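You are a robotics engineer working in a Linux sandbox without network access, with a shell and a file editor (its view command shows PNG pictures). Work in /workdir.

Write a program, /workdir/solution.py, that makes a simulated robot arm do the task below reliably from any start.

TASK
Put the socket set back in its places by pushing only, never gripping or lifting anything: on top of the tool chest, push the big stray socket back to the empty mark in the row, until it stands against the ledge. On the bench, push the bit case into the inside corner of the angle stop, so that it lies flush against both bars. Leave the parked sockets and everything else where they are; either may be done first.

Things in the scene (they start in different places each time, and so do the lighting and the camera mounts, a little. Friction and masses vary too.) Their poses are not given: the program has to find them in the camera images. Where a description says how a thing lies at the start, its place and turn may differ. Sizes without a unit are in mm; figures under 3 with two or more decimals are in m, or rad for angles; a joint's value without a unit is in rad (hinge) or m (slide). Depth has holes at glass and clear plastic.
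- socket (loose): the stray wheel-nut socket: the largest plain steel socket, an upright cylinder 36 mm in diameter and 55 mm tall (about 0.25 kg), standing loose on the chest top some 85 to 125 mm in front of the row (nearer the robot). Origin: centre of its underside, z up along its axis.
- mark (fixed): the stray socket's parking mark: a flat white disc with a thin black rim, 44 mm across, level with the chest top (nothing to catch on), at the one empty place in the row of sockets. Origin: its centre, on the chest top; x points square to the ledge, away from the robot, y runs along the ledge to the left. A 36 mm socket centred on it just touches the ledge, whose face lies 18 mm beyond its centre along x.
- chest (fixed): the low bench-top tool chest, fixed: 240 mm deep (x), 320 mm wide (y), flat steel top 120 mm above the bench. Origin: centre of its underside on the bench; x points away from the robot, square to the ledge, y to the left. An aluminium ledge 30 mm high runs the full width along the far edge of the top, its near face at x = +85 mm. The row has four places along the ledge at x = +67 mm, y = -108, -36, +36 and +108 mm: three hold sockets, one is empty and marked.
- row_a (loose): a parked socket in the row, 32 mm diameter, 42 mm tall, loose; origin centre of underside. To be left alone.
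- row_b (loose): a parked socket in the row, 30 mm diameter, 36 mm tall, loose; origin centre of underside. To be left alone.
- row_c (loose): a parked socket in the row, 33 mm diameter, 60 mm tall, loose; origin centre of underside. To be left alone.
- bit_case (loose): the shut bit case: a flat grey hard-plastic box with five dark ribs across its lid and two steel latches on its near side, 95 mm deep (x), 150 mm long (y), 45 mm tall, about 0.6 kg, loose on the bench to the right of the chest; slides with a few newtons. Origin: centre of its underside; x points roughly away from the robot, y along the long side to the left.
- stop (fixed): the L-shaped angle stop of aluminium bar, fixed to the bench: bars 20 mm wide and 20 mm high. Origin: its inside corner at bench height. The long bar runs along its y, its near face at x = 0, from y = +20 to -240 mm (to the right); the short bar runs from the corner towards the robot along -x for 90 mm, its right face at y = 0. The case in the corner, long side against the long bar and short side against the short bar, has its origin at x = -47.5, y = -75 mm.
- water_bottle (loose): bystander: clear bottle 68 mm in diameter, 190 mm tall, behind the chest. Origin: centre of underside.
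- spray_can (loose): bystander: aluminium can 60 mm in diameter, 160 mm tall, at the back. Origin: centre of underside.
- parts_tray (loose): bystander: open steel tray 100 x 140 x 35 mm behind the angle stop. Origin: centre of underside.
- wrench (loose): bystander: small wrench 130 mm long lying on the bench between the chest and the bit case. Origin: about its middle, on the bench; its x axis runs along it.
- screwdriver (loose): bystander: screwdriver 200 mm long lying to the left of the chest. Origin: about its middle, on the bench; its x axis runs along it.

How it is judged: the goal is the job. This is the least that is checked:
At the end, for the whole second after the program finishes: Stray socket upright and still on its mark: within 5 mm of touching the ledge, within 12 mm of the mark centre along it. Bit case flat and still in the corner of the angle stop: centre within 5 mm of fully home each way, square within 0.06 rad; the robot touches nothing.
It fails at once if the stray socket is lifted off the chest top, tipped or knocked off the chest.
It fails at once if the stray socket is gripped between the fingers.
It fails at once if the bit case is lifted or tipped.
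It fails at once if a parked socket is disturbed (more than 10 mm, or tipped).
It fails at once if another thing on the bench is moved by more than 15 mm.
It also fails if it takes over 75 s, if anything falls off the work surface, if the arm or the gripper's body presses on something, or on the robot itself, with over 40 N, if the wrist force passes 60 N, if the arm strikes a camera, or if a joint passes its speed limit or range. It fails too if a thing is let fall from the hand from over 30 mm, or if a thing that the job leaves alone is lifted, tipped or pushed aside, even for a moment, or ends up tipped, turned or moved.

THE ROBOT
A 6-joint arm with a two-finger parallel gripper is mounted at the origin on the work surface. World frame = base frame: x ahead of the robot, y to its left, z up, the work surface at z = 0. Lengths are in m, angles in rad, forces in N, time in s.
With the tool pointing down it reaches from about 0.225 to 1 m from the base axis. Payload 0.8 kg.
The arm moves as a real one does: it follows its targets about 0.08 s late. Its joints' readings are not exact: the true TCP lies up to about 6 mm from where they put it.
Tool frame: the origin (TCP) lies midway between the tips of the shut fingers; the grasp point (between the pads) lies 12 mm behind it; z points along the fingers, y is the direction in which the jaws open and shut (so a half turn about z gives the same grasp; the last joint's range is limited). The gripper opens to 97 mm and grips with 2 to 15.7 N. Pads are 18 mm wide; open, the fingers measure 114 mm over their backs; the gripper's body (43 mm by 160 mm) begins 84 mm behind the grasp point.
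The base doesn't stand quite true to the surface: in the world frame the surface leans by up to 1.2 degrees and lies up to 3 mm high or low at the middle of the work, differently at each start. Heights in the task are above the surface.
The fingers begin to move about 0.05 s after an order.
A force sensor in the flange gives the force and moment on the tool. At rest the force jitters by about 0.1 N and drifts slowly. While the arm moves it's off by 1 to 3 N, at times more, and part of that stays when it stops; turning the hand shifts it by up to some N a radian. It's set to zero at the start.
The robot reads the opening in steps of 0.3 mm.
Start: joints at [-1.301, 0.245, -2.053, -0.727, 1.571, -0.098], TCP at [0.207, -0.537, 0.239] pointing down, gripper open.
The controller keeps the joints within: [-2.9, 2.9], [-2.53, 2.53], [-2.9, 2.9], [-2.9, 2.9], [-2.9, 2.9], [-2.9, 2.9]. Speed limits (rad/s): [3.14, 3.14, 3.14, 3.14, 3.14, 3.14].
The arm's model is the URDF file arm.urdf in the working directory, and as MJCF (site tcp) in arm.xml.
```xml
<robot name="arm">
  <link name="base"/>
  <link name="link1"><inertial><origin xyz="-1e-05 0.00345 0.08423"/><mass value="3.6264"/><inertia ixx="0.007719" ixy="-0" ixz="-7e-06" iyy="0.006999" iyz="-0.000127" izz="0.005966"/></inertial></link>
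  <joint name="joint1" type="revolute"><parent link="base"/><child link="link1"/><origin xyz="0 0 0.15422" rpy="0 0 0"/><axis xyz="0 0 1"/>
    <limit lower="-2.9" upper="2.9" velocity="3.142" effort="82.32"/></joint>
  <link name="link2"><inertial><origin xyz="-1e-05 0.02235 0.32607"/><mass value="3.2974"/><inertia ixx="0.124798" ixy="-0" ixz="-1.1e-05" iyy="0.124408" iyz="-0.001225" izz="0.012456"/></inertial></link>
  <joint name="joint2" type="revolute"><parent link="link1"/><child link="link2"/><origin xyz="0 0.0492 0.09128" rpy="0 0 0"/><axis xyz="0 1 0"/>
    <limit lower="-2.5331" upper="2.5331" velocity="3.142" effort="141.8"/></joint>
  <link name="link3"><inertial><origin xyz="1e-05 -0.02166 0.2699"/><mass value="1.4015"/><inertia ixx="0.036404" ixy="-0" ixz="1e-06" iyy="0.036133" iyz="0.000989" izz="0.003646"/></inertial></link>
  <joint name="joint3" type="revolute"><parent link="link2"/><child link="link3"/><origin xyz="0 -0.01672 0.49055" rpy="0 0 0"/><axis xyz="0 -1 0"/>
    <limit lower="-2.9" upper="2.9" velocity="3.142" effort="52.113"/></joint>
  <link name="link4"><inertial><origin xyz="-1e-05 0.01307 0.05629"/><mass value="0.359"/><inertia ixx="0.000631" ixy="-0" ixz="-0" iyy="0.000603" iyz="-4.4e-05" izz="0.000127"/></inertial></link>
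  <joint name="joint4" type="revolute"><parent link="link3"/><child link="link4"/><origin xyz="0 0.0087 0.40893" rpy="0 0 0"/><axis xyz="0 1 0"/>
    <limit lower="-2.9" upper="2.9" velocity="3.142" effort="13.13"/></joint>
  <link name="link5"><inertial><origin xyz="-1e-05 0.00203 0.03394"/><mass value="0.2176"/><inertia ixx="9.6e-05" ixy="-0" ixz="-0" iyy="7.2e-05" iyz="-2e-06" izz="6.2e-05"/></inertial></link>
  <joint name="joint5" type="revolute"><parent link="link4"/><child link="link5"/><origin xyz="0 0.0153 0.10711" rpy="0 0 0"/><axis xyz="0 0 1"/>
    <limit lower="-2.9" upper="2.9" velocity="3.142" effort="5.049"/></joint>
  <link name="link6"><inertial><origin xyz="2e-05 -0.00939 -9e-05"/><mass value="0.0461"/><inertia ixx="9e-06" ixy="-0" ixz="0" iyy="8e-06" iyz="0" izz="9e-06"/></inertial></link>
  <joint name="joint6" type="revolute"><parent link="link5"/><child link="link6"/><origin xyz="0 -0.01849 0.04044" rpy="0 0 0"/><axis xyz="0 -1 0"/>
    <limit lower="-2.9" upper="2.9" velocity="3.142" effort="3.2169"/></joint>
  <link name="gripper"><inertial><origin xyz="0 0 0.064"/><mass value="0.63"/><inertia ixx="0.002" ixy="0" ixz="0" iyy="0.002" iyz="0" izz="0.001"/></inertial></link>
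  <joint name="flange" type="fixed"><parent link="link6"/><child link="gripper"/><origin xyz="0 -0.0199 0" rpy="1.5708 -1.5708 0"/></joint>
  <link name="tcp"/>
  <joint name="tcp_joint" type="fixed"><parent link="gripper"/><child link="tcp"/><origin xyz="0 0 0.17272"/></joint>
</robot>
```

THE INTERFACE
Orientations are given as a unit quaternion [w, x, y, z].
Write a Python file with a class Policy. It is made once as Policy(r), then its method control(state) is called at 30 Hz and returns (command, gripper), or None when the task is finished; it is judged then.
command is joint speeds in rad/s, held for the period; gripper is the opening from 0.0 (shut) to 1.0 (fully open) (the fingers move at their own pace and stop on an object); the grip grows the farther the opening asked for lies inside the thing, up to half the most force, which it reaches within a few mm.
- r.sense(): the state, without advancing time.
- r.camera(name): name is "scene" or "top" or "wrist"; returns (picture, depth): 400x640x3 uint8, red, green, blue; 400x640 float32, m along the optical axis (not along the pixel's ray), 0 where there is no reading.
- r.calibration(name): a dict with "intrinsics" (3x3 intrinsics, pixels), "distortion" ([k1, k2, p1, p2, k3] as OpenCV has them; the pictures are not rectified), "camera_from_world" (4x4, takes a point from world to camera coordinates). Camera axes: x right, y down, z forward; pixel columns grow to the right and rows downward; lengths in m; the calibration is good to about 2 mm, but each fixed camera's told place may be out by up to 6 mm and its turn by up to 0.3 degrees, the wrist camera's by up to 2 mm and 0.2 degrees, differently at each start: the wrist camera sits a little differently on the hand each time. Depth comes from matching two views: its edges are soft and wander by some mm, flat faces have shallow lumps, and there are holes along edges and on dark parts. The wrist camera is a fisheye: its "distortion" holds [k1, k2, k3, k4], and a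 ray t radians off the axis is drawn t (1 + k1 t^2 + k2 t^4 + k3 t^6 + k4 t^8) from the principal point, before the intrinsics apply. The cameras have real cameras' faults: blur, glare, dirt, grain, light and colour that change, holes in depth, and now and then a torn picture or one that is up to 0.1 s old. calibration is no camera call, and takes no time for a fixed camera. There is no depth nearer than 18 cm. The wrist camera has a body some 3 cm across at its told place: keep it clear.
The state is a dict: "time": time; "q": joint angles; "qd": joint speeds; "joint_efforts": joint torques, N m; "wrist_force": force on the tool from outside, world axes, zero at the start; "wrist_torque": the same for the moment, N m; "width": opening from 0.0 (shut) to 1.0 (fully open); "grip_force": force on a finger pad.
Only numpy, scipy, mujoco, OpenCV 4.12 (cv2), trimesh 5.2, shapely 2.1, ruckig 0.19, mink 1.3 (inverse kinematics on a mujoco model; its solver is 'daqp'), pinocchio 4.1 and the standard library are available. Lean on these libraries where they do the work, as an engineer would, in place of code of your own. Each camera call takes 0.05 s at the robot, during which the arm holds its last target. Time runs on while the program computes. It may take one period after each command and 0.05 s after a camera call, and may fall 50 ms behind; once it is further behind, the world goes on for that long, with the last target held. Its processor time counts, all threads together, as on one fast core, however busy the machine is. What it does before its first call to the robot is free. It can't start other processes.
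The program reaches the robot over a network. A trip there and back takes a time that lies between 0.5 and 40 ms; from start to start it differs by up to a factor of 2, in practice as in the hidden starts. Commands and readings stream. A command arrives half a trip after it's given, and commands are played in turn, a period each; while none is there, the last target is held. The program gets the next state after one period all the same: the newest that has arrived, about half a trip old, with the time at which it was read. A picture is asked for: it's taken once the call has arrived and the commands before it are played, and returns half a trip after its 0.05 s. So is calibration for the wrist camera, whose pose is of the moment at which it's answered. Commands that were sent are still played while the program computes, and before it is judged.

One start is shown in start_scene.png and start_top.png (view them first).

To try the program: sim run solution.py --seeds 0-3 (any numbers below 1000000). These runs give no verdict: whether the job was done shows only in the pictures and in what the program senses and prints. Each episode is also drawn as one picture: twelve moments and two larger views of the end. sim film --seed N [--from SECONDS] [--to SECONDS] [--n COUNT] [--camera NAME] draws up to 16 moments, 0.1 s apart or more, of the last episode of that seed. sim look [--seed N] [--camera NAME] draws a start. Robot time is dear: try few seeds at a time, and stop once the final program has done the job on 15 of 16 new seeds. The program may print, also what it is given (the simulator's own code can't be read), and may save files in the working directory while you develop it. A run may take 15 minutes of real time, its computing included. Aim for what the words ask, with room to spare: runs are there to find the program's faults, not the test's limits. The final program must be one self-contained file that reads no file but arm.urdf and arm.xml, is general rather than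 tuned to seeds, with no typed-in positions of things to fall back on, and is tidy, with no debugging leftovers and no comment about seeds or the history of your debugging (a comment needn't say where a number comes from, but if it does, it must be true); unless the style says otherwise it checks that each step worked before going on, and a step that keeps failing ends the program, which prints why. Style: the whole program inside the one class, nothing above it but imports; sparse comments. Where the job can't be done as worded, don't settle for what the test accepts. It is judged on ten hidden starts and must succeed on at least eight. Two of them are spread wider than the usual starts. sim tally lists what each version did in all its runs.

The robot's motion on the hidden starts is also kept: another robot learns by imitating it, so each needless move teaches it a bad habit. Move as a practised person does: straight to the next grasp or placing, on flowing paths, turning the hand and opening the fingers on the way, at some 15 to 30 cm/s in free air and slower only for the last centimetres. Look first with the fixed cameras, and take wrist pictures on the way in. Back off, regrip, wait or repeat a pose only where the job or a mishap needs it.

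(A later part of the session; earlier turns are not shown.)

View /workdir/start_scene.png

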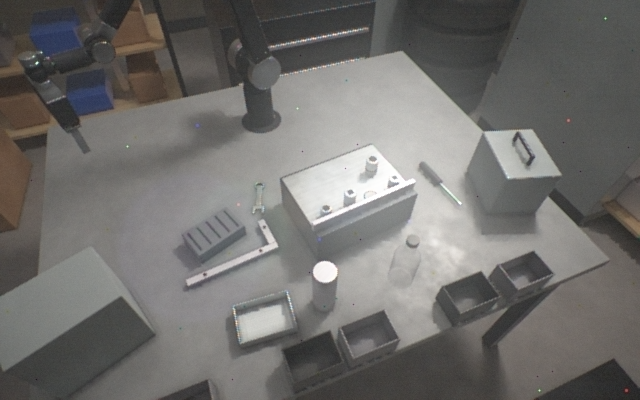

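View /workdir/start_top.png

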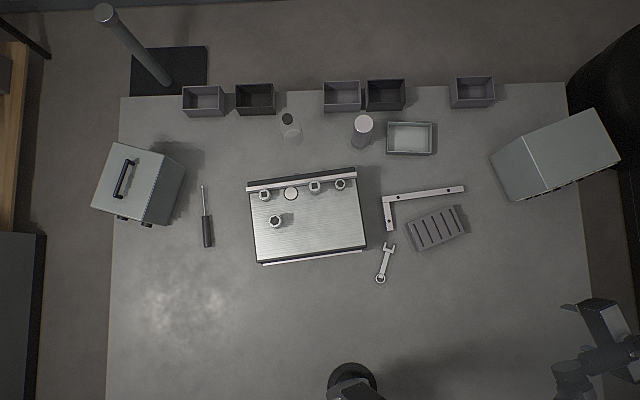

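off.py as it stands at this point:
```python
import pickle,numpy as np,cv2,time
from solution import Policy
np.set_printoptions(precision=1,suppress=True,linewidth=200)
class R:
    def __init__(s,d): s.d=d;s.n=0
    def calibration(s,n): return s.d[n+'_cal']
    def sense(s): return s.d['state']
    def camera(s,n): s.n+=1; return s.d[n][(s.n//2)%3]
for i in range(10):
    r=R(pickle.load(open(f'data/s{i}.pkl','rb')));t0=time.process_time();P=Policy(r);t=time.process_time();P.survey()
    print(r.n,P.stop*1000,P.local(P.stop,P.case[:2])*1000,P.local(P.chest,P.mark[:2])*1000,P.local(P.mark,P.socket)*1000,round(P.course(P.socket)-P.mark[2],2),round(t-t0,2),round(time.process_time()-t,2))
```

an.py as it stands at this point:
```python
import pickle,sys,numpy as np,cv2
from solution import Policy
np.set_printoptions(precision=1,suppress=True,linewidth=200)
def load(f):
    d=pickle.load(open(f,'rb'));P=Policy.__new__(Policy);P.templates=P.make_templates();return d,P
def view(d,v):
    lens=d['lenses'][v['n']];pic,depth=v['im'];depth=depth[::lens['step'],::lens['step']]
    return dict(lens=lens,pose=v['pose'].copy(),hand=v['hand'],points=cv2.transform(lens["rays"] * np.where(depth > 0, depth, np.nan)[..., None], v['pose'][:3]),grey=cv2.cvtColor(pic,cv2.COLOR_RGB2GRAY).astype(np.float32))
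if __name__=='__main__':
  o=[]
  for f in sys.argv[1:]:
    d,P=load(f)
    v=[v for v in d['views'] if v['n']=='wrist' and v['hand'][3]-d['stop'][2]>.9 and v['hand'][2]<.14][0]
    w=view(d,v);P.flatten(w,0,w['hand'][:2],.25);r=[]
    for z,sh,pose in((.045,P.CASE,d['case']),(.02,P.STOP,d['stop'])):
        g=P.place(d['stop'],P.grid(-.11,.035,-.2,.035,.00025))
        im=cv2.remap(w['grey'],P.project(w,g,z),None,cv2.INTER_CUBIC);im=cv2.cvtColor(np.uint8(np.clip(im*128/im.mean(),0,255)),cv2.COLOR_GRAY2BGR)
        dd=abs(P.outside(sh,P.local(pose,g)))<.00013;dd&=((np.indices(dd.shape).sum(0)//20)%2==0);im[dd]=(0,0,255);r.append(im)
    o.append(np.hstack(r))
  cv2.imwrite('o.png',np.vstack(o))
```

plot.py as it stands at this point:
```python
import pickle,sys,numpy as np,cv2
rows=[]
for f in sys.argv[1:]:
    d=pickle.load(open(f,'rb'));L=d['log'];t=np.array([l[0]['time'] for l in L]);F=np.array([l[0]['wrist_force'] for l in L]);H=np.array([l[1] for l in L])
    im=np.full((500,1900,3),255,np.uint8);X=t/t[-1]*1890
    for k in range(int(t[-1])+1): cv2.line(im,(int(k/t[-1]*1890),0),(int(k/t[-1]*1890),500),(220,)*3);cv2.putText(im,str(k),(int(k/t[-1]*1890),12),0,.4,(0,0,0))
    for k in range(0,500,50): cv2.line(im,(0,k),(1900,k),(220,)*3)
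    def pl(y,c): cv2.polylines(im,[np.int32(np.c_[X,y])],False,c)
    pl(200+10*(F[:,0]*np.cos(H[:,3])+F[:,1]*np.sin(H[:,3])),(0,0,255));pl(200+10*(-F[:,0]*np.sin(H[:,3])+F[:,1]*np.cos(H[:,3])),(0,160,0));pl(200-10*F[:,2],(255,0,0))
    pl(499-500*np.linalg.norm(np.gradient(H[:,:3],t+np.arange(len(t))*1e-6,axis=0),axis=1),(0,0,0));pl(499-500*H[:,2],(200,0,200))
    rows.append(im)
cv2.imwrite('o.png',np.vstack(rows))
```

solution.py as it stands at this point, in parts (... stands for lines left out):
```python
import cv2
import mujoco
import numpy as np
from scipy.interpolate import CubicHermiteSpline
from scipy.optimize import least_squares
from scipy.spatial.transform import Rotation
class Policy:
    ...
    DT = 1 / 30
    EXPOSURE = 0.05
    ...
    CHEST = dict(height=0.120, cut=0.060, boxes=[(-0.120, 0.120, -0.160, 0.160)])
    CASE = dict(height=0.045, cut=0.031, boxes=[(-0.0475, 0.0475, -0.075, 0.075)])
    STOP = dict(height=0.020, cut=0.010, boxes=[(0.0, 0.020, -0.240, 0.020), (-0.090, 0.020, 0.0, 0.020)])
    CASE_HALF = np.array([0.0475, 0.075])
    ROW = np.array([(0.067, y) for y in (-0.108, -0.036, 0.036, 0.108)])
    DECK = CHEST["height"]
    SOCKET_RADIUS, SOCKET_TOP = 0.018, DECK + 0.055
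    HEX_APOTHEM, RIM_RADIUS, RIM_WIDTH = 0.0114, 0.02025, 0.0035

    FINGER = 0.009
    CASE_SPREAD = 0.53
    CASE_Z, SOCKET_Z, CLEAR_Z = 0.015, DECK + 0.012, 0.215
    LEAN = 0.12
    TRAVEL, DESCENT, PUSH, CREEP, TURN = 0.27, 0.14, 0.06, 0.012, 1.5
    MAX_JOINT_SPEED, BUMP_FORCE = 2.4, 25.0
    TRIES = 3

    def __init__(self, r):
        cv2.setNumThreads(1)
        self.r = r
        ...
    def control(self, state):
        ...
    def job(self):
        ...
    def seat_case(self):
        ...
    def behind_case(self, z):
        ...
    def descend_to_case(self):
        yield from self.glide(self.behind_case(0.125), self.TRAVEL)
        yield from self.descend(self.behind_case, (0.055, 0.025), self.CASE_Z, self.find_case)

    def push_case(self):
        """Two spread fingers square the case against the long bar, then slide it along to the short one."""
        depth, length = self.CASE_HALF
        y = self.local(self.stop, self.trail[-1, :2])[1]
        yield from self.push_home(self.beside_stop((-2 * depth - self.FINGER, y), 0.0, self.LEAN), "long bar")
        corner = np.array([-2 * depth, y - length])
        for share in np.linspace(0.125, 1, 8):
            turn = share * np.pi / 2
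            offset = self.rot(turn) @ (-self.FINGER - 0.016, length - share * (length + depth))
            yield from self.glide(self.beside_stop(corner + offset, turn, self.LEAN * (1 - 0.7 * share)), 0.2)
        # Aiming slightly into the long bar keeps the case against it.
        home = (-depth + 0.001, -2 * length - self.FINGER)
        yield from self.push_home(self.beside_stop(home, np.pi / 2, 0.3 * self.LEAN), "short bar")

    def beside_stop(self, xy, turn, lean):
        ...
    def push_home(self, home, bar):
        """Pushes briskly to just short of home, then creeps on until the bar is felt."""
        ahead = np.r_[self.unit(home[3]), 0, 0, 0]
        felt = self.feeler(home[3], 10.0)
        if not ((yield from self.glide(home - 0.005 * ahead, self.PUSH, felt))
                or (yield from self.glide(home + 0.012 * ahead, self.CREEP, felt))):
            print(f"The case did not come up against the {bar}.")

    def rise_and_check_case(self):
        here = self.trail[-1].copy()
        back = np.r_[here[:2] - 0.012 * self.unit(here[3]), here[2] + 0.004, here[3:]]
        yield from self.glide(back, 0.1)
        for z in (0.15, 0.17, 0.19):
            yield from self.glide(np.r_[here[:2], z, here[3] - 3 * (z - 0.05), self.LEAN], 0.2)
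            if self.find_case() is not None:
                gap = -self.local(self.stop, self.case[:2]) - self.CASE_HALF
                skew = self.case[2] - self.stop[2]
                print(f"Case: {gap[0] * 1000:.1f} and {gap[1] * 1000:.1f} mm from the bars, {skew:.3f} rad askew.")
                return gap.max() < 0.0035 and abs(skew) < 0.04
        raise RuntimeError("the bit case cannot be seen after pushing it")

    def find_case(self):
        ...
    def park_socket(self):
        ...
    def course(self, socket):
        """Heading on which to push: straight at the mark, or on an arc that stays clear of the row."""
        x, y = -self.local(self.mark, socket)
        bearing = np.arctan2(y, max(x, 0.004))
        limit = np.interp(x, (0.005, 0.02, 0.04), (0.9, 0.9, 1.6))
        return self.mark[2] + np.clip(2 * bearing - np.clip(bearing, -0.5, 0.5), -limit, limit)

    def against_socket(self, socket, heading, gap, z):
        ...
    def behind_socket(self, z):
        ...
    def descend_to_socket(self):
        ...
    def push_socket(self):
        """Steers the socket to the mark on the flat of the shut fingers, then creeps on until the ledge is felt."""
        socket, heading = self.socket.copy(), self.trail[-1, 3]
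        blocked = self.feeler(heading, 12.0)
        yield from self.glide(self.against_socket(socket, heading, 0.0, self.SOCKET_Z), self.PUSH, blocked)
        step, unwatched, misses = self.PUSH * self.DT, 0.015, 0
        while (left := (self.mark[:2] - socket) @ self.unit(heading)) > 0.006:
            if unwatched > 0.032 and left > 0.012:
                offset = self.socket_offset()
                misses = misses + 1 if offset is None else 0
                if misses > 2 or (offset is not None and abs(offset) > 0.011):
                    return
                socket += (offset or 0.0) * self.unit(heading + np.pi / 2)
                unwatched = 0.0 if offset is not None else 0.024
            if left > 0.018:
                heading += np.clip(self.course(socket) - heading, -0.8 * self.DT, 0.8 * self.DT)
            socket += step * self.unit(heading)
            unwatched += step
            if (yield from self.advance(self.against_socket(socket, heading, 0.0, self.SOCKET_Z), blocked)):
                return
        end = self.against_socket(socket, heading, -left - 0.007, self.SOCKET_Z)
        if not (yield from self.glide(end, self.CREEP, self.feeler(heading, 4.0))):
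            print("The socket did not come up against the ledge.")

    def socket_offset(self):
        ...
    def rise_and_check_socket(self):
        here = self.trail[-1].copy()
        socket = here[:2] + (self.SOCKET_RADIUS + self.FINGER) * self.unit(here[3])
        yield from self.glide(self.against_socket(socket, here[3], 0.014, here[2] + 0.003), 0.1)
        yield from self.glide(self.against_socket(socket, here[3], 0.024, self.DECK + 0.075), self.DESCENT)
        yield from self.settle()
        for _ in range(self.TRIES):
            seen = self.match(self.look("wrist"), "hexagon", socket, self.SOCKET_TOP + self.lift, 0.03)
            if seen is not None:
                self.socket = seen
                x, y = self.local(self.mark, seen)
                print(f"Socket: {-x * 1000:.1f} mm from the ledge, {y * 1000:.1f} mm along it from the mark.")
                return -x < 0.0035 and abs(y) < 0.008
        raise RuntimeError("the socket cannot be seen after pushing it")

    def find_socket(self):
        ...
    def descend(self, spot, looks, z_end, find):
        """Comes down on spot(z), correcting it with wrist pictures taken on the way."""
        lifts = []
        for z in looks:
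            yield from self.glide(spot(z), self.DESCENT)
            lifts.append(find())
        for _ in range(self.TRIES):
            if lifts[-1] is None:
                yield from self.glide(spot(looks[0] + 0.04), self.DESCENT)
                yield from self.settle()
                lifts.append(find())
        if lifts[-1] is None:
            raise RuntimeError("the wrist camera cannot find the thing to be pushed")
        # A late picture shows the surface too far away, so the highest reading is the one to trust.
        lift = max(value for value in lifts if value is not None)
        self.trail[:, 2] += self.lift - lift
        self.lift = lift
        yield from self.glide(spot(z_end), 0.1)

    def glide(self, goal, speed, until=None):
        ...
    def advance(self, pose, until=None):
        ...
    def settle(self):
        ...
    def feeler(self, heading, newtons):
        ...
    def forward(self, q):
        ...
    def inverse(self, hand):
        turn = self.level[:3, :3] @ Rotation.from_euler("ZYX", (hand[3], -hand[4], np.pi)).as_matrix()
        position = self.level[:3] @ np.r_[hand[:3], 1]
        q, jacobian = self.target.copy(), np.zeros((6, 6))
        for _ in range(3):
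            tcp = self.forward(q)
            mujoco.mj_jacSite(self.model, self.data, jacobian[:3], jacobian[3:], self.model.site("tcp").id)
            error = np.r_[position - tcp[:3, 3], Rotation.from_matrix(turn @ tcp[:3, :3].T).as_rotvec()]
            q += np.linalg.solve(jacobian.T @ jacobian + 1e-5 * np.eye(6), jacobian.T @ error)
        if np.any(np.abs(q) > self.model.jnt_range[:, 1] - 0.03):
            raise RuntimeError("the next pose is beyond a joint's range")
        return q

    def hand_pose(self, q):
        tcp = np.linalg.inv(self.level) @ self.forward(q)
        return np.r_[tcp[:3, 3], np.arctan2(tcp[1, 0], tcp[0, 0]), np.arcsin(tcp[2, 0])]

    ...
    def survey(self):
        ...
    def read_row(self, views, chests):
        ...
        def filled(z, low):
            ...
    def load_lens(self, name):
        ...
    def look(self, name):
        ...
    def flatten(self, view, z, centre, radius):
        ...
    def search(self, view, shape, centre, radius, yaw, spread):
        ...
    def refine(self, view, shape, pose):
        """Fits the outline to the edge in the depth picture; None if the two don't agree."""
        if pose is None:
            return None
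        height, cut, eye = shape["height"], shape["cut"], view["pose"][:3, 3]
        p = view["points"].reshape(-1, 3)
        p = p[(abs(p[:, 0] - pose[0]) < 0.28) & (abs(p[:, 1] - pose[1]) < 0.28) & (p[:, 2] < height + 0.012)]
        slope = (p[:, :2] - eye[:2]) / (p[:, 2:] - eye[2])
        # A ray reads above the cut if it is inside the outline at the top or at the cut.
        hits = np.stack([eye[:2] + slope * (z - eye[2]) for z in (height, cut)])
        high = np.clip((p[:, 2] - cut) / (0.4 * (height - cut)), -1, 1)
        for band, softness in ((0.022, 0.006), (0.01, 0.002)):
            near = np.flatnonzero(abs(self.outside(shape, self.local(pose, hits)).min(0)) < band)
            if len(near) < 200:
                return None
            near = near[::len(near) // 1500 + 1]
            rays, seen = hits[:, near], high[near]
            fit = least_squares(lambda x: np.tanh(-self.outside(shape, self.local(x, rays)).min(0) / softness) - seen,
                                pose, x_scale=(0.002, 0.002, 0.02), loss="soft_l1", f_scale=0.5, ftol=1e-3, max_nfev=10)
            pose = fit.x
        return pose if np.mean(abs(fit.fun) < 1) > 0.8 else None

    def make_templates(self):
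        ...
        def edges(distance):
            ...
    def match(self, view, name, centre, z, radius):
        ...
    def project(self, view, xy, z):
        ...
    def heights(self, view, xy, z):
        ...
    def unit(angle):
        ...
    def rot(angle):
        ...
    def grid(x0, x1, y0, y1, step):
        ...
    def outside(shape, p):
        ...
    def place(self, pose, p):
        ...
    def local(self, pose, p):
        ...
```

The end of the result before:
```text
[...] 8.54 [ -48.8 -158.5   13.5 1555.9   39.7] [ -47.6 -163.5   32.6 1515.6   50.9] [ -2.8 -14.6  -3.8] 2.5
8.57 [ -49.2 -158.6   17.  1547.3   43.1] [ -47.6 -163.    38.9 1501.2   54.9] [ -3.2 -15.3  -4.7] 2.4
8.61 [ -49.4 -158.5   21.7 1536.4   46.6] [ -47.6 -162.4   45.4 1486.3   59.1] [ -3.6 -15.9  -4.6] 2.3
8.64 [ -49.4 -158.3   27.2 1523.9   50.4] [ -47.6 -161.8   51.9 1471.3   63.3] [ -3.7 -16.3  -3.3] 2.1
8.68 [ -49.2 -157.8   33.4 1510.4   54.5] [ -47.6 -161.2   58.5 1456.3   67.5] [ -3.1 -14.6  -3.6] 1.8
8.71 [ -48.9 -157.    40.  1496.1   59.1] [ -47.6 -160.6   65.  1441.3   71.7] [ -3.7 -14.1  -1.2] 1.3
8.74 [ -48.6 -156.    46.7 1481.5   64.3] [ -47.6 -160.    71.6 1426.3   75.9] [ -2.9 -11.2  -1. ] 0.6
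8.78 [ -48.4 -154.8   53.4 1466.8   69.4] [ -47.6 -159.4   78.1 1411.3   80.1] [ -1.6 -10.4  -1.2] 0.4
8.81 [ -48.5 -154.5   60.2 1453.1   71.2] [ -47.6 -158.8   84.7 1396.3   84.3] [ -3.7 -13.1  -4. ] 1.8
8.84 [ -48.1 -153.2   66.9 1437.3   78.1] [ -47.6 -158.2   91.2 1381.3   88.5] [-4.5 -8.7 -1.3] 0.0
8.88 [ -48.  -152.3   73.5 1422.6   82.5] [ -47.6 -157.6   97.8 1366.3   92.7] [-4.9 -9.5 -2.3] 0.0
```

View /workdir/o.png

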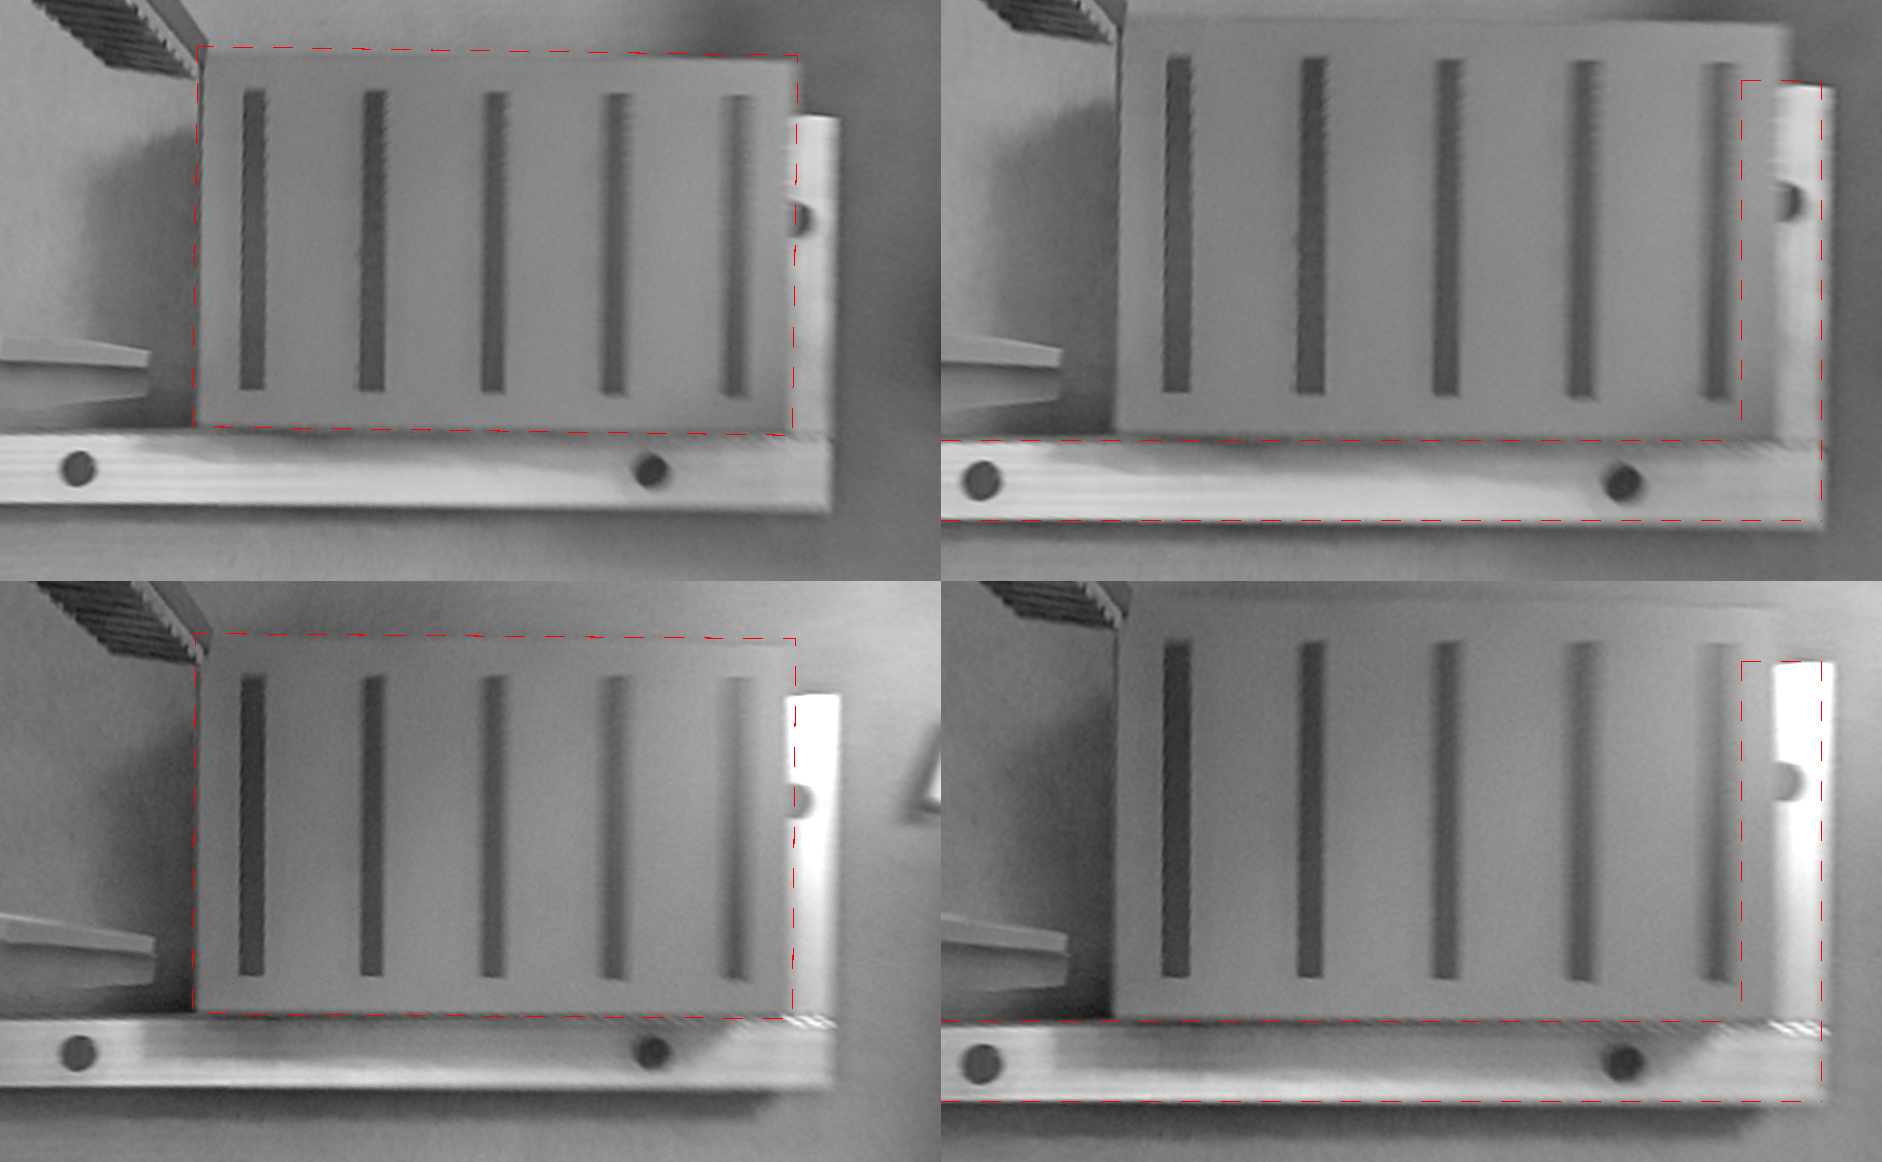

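```bash
cd /workdir; python - <<'E'
s=open('solution.py').read()
def rep(a,b):
    global s
    assert s.count(a)==1,a
    s=s.replace(a,b)
rep("CASE_Z, SOCKET_Z, CLEAR_Z = 0.015,","CASE_Z, SOCKET_Z, CLEAR_Z = 0.017,")
rep("    LEAN = 0.12\n","    LEAN, SIDE_LEAN = 0.12, 0.06\n")
rep("TRAVEL, DESCENT, PUSH, CREEP, TURN = 0.27, 0.14, 0.06, 0.012, 1.5","TRAVEL, DESCENT, CREEP, TURN = 0.27, 0.15, 0.012, 1.5\n    CASE_PUSH, SOCKET_PUSH = 0.08, 0.06")
rep("self.behind_case(0.125)","self.behind_case(0.145)")
rep("(0.055, 0.025), self.CASE_Z","(0.085, 0.05), self.CASE_Z")
rep("""        corner = np.array([-2 * depth, y - length])
        for share in np.linspace(0.125, 1, 8):
            turn = share * np.pi / 2
            offset = self.rot(turn) @ (-self.FINGER - 0.016, length - share * (length + depth))
            yield from self.glide(self.beside_stop(corner + offset, turn, self.LEAN * (1 - 0.7 * share)), 0.2)
""","""        corner = np.array([-2 * depth, y - length])
        for share in np.linspace(0, 1, 7):
            turn, lean = share * np.pi / 2, self.LEAN + share * (self.SIDE_LEAN - self.LEAN)
            offset = self.rot(turn) @ (-self.FINGER - 0.016, length - share * (length + depth))
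            yield from self.glide(self.beside_stop(corner + offset, turn, lean), 0.2 if share else 0.12)
""")
rep("home = (-depth + 0.001,","home = (-depth + 0.002,")
rep("0.3 * self.LEAN","self.SIDE_LEAN")
rep("""        felt = self.feeler(home[3], 10.0)
        if not ((yield from self.glide(home - 0.005 * ahead, self.PUSH, felt))
                or (yield from self.glide(home + 0.012 * ahead, self.CREEP, felt))):
""","""        if not ((yield from self.glide(home - 0.006 * ahead, self.CASE_PUSH, self.feeler(home[3], 13.0)))
                or (yield from self.glide(home + 0.016 * ahead, self.CREEP, self.feeler(home[3], 5.5)))):
""")
rep("""        back = np.r_[here[:2] - 0.012 * self.unit(here[3]), here[2] + 0.004, here[3:]]
        yield from self.glide(back, 0.1)
        for z in (0.15, 0.17, 0.19):
            yield from self.glide(np.r_[here[:2], z, here[3] - 3 * (z - 0.05), self.LEAN], 0.2)
""","""        # The fingers leave the case before they rise, or they would drag it upwards.
        back = here[:2] - 0.026 * self.unit(here[3])
        yield from self.glide(np.r_[back, here[2:]], 0.12)
        yield from self.glide(np.r_[back, 0.07, here[3:]], 0.22)
        for z in (0.16, 0.18, 0.2):
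            yield from self.glide(np.r_[back + 0.5 * (z - 0.07) * self.unit(here[3]), z,
                                        here[3] - 3 * (z - 0.07), self.LEAN], 0.22)
""")
rep("np.clip(bearing, -0.5, 0.5)","np.clip(bearing, -0.45, 0.45)")
rep("self.SOCKET_Z), self.PUSH, blocked)","self.SOCKET_Z), self.SOCKET_PUSH, blocked)")
rep("self.PUSH * self.DT, 0.015, 0","self.SOCKET_PUSH * self.DT, 0.012, 0")
rep("unwatched > 0.032 and left > 0.012","unwatched > 0.038 and left > 0.02")
rep("else 0.024","else 0.03")
rep("if left > 0.018:","if left > 0.012:")
rep("-left - 0.007","-left - 0.012")
rep("self.feeler(heading, 4.0)","self.feeler(heading, 3.5)")
rep("self.against_socket(socket, here[3], 0.014, here[2] + 0.003), 0.1)","self.against_socket(socket, here[3], 0.022, here[2]), 0.1)")
rep("here[3], 0.024, self.DECK + 0.075","here[3], 0.028, self.DECK + 0.07")
rep("""            if lifts[-1] is None:
                yield from self.glide(spot(looks[0] + 0.04), self.DESCENT)
                yield from self.settle()
                lifts.append(find())
        if lifts[-1] is None:
""","""            if all(lift is None for lift in lifts):
                yield from self.glide(spot(looks[0] + 0.04), self.DESCENT)
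                yield from self.settle()
                lifts.append(find())
        lifts = [lift for lift in lifts if lift is not None]
        if not lifts:
""")
rep("lift = max(value for value in lifts if value is not None)","lift = max(lifts)")
rep("yield from self.glide(spot(z_end), 0.1)","yield from self.glide(spot(z_end), 0.12)")
rep("""turn = self.level[:3, :3] @ Rotation""","turn = Rotation")
rep("""        tcp = np.linalg.inv(self.level) @ self.forward(q)
        return np.r_[tcp[:3, 3], np""","""        tcp = self.forward(q)
        return np.r_[np.linalg.solve(self.level, tcp[:, 3])[:3], np""")
rep("(0.01, 0.002)):","(0.01, 0.0025 * eye[2])):")
open('solution.py','w').write(s)
E
python off.py; python - <<'E'
from an import *
for f in ('data/r_9942059962.pkl','data/r_9899416584.pkl'):
  d,P=load(f)
  for v in d['views']:
    if v['n']=='wrist' and v['hand'][2]<.12:
        w=view(d,v);P.flatten(w,0,w['hand'][:2],.25);s=P.refine(w,P.STOP,d['stop']);c=P.refine(w,P.CASE,P.search(w,P.CASE,d['case'][:2],.2,s[2],.48))
        if c is not None: print(s*1e3,c*1e3,(-P.local(s,c[:2])-P.CASE_HALF)*1e3,c[2]-s[2])
E
sh mkdev.sh; sim run dev.py --seeds 2-5
```

```text
2 [ 648.  -148.8   36.1] [ -92.2 -124.7] [ 67. -36.] [-81.  93.] -1.26 0.06 0.3
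2 [574.5 -12.2 -62.2] [ -96.9 -118.1] [  67. -108.] [-29.  18.] -0.66 0.06 0.27
2 [584.5 -64.1  48.5] [-100.  -136.4] [ 67. -36.] [-115.3   62.2] -0.54 0.06 0.27
2 [ 511.9 -228.8  -92.7] [-105.5 -108.1] [  67. -108.] [-97.  34.] -0.34 0.07 0.29
2 [ 548.  -190.2  105.9] [ -96.5 -137.3] [67. 36.] [-120.6  -70.6] 0.61 0.06 0.29
2 [ 585.7 -165.1    5.7] [ -96.7 -131.7] [67. 36.] [-142.7   29.8] -0.21 0.06 0.29
2 [ 568.5  -94.7 -121.5] [ -89.7 -140. ] [ 67. 108.] [-33.7 -15.7] 0.44 0.06 0.28
2 [ 606.8 -177.    -6.7] [ -95.1 -127.3] [  67. -108.] [-99. 107.] -1.2 0.07 0.29
2 [ 559.5 -188.7  -20. ] [ -92.8 -131.5] [ 67. -36.] [-30.4   8.7] -0.28 0.06 0.29
2 [575.3 -69.3 -97. ] [-100.9 -116. ] [ 67. 108.] [-96.6 -90. ] 1.05 0.07 0.28
[ 645.4 -147.    37.7] [ 558.6 -276.2  146.2] [44.1 50.8] 0.10850756180281448
[ 645.1 -147.3   39.5] [ 558.7 -276.2  151. ] [43.9 50.4] 0.11152670085174302
[ 646.3 -147.9   37.9] [ 599.6 -226.1   30.9] [2.1 1.3] -0.006936827658739014
[ 546.  -191.5  117.7] [ 465.9 -337.2  252.1] [49.2 60.3] 0.1343650490267191
[ 546.2 -191.5  117.1] [ 465.7 -337.1  250. ] [49.4 60.2] 0.1328734622930982
[ 545.2 -193.9  117. ] [ 505.6 -275.6  105.3] [1.4 1.5] -0.01168939089028563
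seed 2: ran (16.3 s, 0.39 s of it while the program computed)
  peaks (forces smoothed over 0.04 s; joint_speed as a share of its limit): {'wrist_N': 14.57, 'joint_speed': 0.58}
  printed:
    /workdir/data/r_2356525629.pkl
    survey 2 stop [ 511.9 -228.8  -85.5] case [-105.8 -107.5] 0.15 mark [516.2 -28.9 -98.3] sock [-94.2  35.8]
     fc t=1.8 z=131 -0.8 [ 507.9 -229.1  -98.1] [ 391.6 -327.2   77.6]
     fc t=2.1 z=91 -0.7 [ 507.3 -229.9  -95.4] [ 391.7 -327.1   78.2]
     felt 5.5 t=4.4 [-102.3 -117.1]
     felt 5.5 t=7.5 [ -44.6 -158.4]
     fc t=8.4 z=111 -1.7 [ 508.4 -229.9  -93. ] [ 454.  -299.9  -99.5]
    Case: 0.2 and -0.2 mm from the bars, -0.007 rad askew.
     fs t=10.4 z=211 -1.1 [416.9  11.4] [511.2 -31.9 -98.3] [0.85, 0.8]
     fs t=10.6 z=178 -2.1 [416.9  11.4] [511.2 -31.9 -98.3] [0.86, 0.79]
     so t=11.5 [26.1 -0.4] [-88.8  30.5] -0.33 0.82
     so t=12.2 [26.3 -0.9] [-52.6  17.1] -0.33 0.82
     felt 3.5 t=13.8 [ 3.  -0.8]
    Socket: -1.1 mm from the ledge, -1.6 mm along it from the mark.
    Done: the case is in the corner and the socket is on its mark.
seed 3: ran (17.8 s, 0.41 s of it while the program computed)
  peaks (forces smoothed over 0.04 s; joint_speed as a share of its limit): {'wrist_N': 14.41, 'joint_speed': 0.51}
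  printed:
    /workdir/data/r_2312712162.pkl
    survey 2 stop [585.4 -64.6  48.9] case [ -99.8 -135.8] 0.22 mark [627.2 211.1  20.3] sock [-115.3   62.2]
     fc t=2.3 z=130 -5.6 [580.  -58.4  48.3] [ 486.4 -199.6  267.7]
     fc t=2.6 z=90 -5.5 [579.6 -59.2  54. ] [ 486.4 -199.7  269.3]
     felt 5.5 t=4.8 [-103.5 -145.7]
     felt 5.5 t=8.2 [ -45. -159.]
     fc t=9.2 z=109 -4.7 [580.5 -58.1  47.5] [ 534.7 -135.1   43. ]
    Case: 1.8 and -0.3 mm from the bars, -0.005 rad askew.
     fs t=11.4 z=204 -4.7 [502.6 276. ] [623.7 212.6  20.3] [0.85, 0.73]
     fs t=11.7 z=179 -4.8 [503.1 274.5] [623.7 212.6  20.3] [0.86, 0.73]
     so t=12.6 [27.2  0.7] [-110.4   59.6] -0.53 0.85
     so t=13.3 [27.4  0.2] [-75.9  40.5] -0.52 0.86
     so t=13.9 [27.9  0.5] [-42.   22.3] -0.49 0.87
     felt 3.5 t=15.3 [ 1.4 -0.3]
    Socket: -1.3 mm from the ledge, 0.2 mm along it from the mark.
    Done: the case is in the corner and the socket is on its mark.
seed 4: ran (15.05 s, 0.41 s of it while the program computed)
  peaks (forces smoothed over 0.04 s; joint_speed as a share of its limit): {'wrist_N': 12.24, 'joint_speed': 0.64}
  printed:
    /workdir/data/r_2324183911.pkl
    survey 2 stop [573.2 -12.  -56.8] case [ -96.8 -116.1] 0.04 mark [575.9 129.9 -99.2] sock [-30.   18.4]
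     fc t=2.6 z=130 -3.7 [575.5  -9.4 -61. ] [ 472.  -119.7  -26.3]
     fc t=2.9 z=90 -3.7 [576.3 -10.3 -63.3] [ 472.4 -120.1  -27.4]
     felt 5.5 t=5.0 [-103.9 -118. ]
     felt 5.5 t=7.9 [ -44.9 -158.7]
     fc t=8.9 z=104 -2.6 [576.4  -8.4 -68.2] [521.3 -79.6 -69.1]
    Case: 2.7 and -0.2 mm from the bars, -0.001 rad askew.
     fs t=10.7 z=203 -4.2 [547.9 151.7] [578.9 128.9 -99.2] [0.86, 0.75]
     fs t=10.9 z=179 -4.3 [547.9 151.2] [579.4 128.9 -99.2] [0.85, 0.69]
     felt 3.5 t=12.6 [0.3 0.2]
    Socket: -0.6 mm from the ledge, 0.5 mm along it from the mark.
    Done: the case is in the corner and the socket is on its mark.
seed 5: ran (15.13 s, 0.36 s of it while the program computed)
  peaks (forces smoothed over 0.04 s; joint_speed as a share of its limit): {'wrist_N': 12.16, 'joint_speed': 0.51}
  printed:
    /workdir/data/r_2390389897.pkl
    survey 2 stop [ 567.7  -94.7 -114.5] case [ -90.2 -138.7] -0.03 mark [627.5 224.3 -53.1] sock [-32. -16.]
     fc t=2.2 z=130 -6.2 [ 566.4  -90.9 -114.4] [ 459.9 -219.1 -149.1]
     fc t=2.5 z=90 -6.1 [ 566.7  -90.7 -115. ] [ 459.9 -218.9 -146.2]
     felt 5.5 t=4.5 [-105.2 -138.4]
     felt 5.5 t=7.7 [ -44.8 -159.4]
     fc t=8.7 z=105 -6.8 [ 565.7  -88.7 -114.5] [ 507.1 -157.4 -114.8]
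    Case: 2.9 and -0.0 mm from the bars, -0.000 rad askew.
     fs t=10.7 z=205 -6.2 [591.7 217. ] [628.5 225.8 -53.1] [0.85, 0.73]
     fs t=11.0 z=174 -6.2 [591.7 216.5] [628.5 225.8 -53.1] [0.85, 0.76]
     felt 3.5 t=12.6 [-0.4  0.1]
    Socket: -0.6 mm from the ledge, 0.7 mm along it from the mark.
    Done: the case is in the corner and the socket is on its mark.
seed 2 drawn, picture: /workdir/pics/film_18_2.png
seed 3 drawn, picture: /workdir/pics/film_18_3.png
seed 4 drawn, picture: /workdir/pics/film_18_4.png
seed 5 drawn, picture: /workdir/pics/film_18_5.png
4 run
```

```bash
cd /workdir; python plot.py data/r_2324183911.pkl data/r_2390389897.pkl data/r_2312712162.pkl; cp o.png o3.png; python an.py data/r_2324183911.pkl data/r_2390389897.pkl data/r_2312712162.pkl
```

View /workdir/o.png

View /workdir/o3.png

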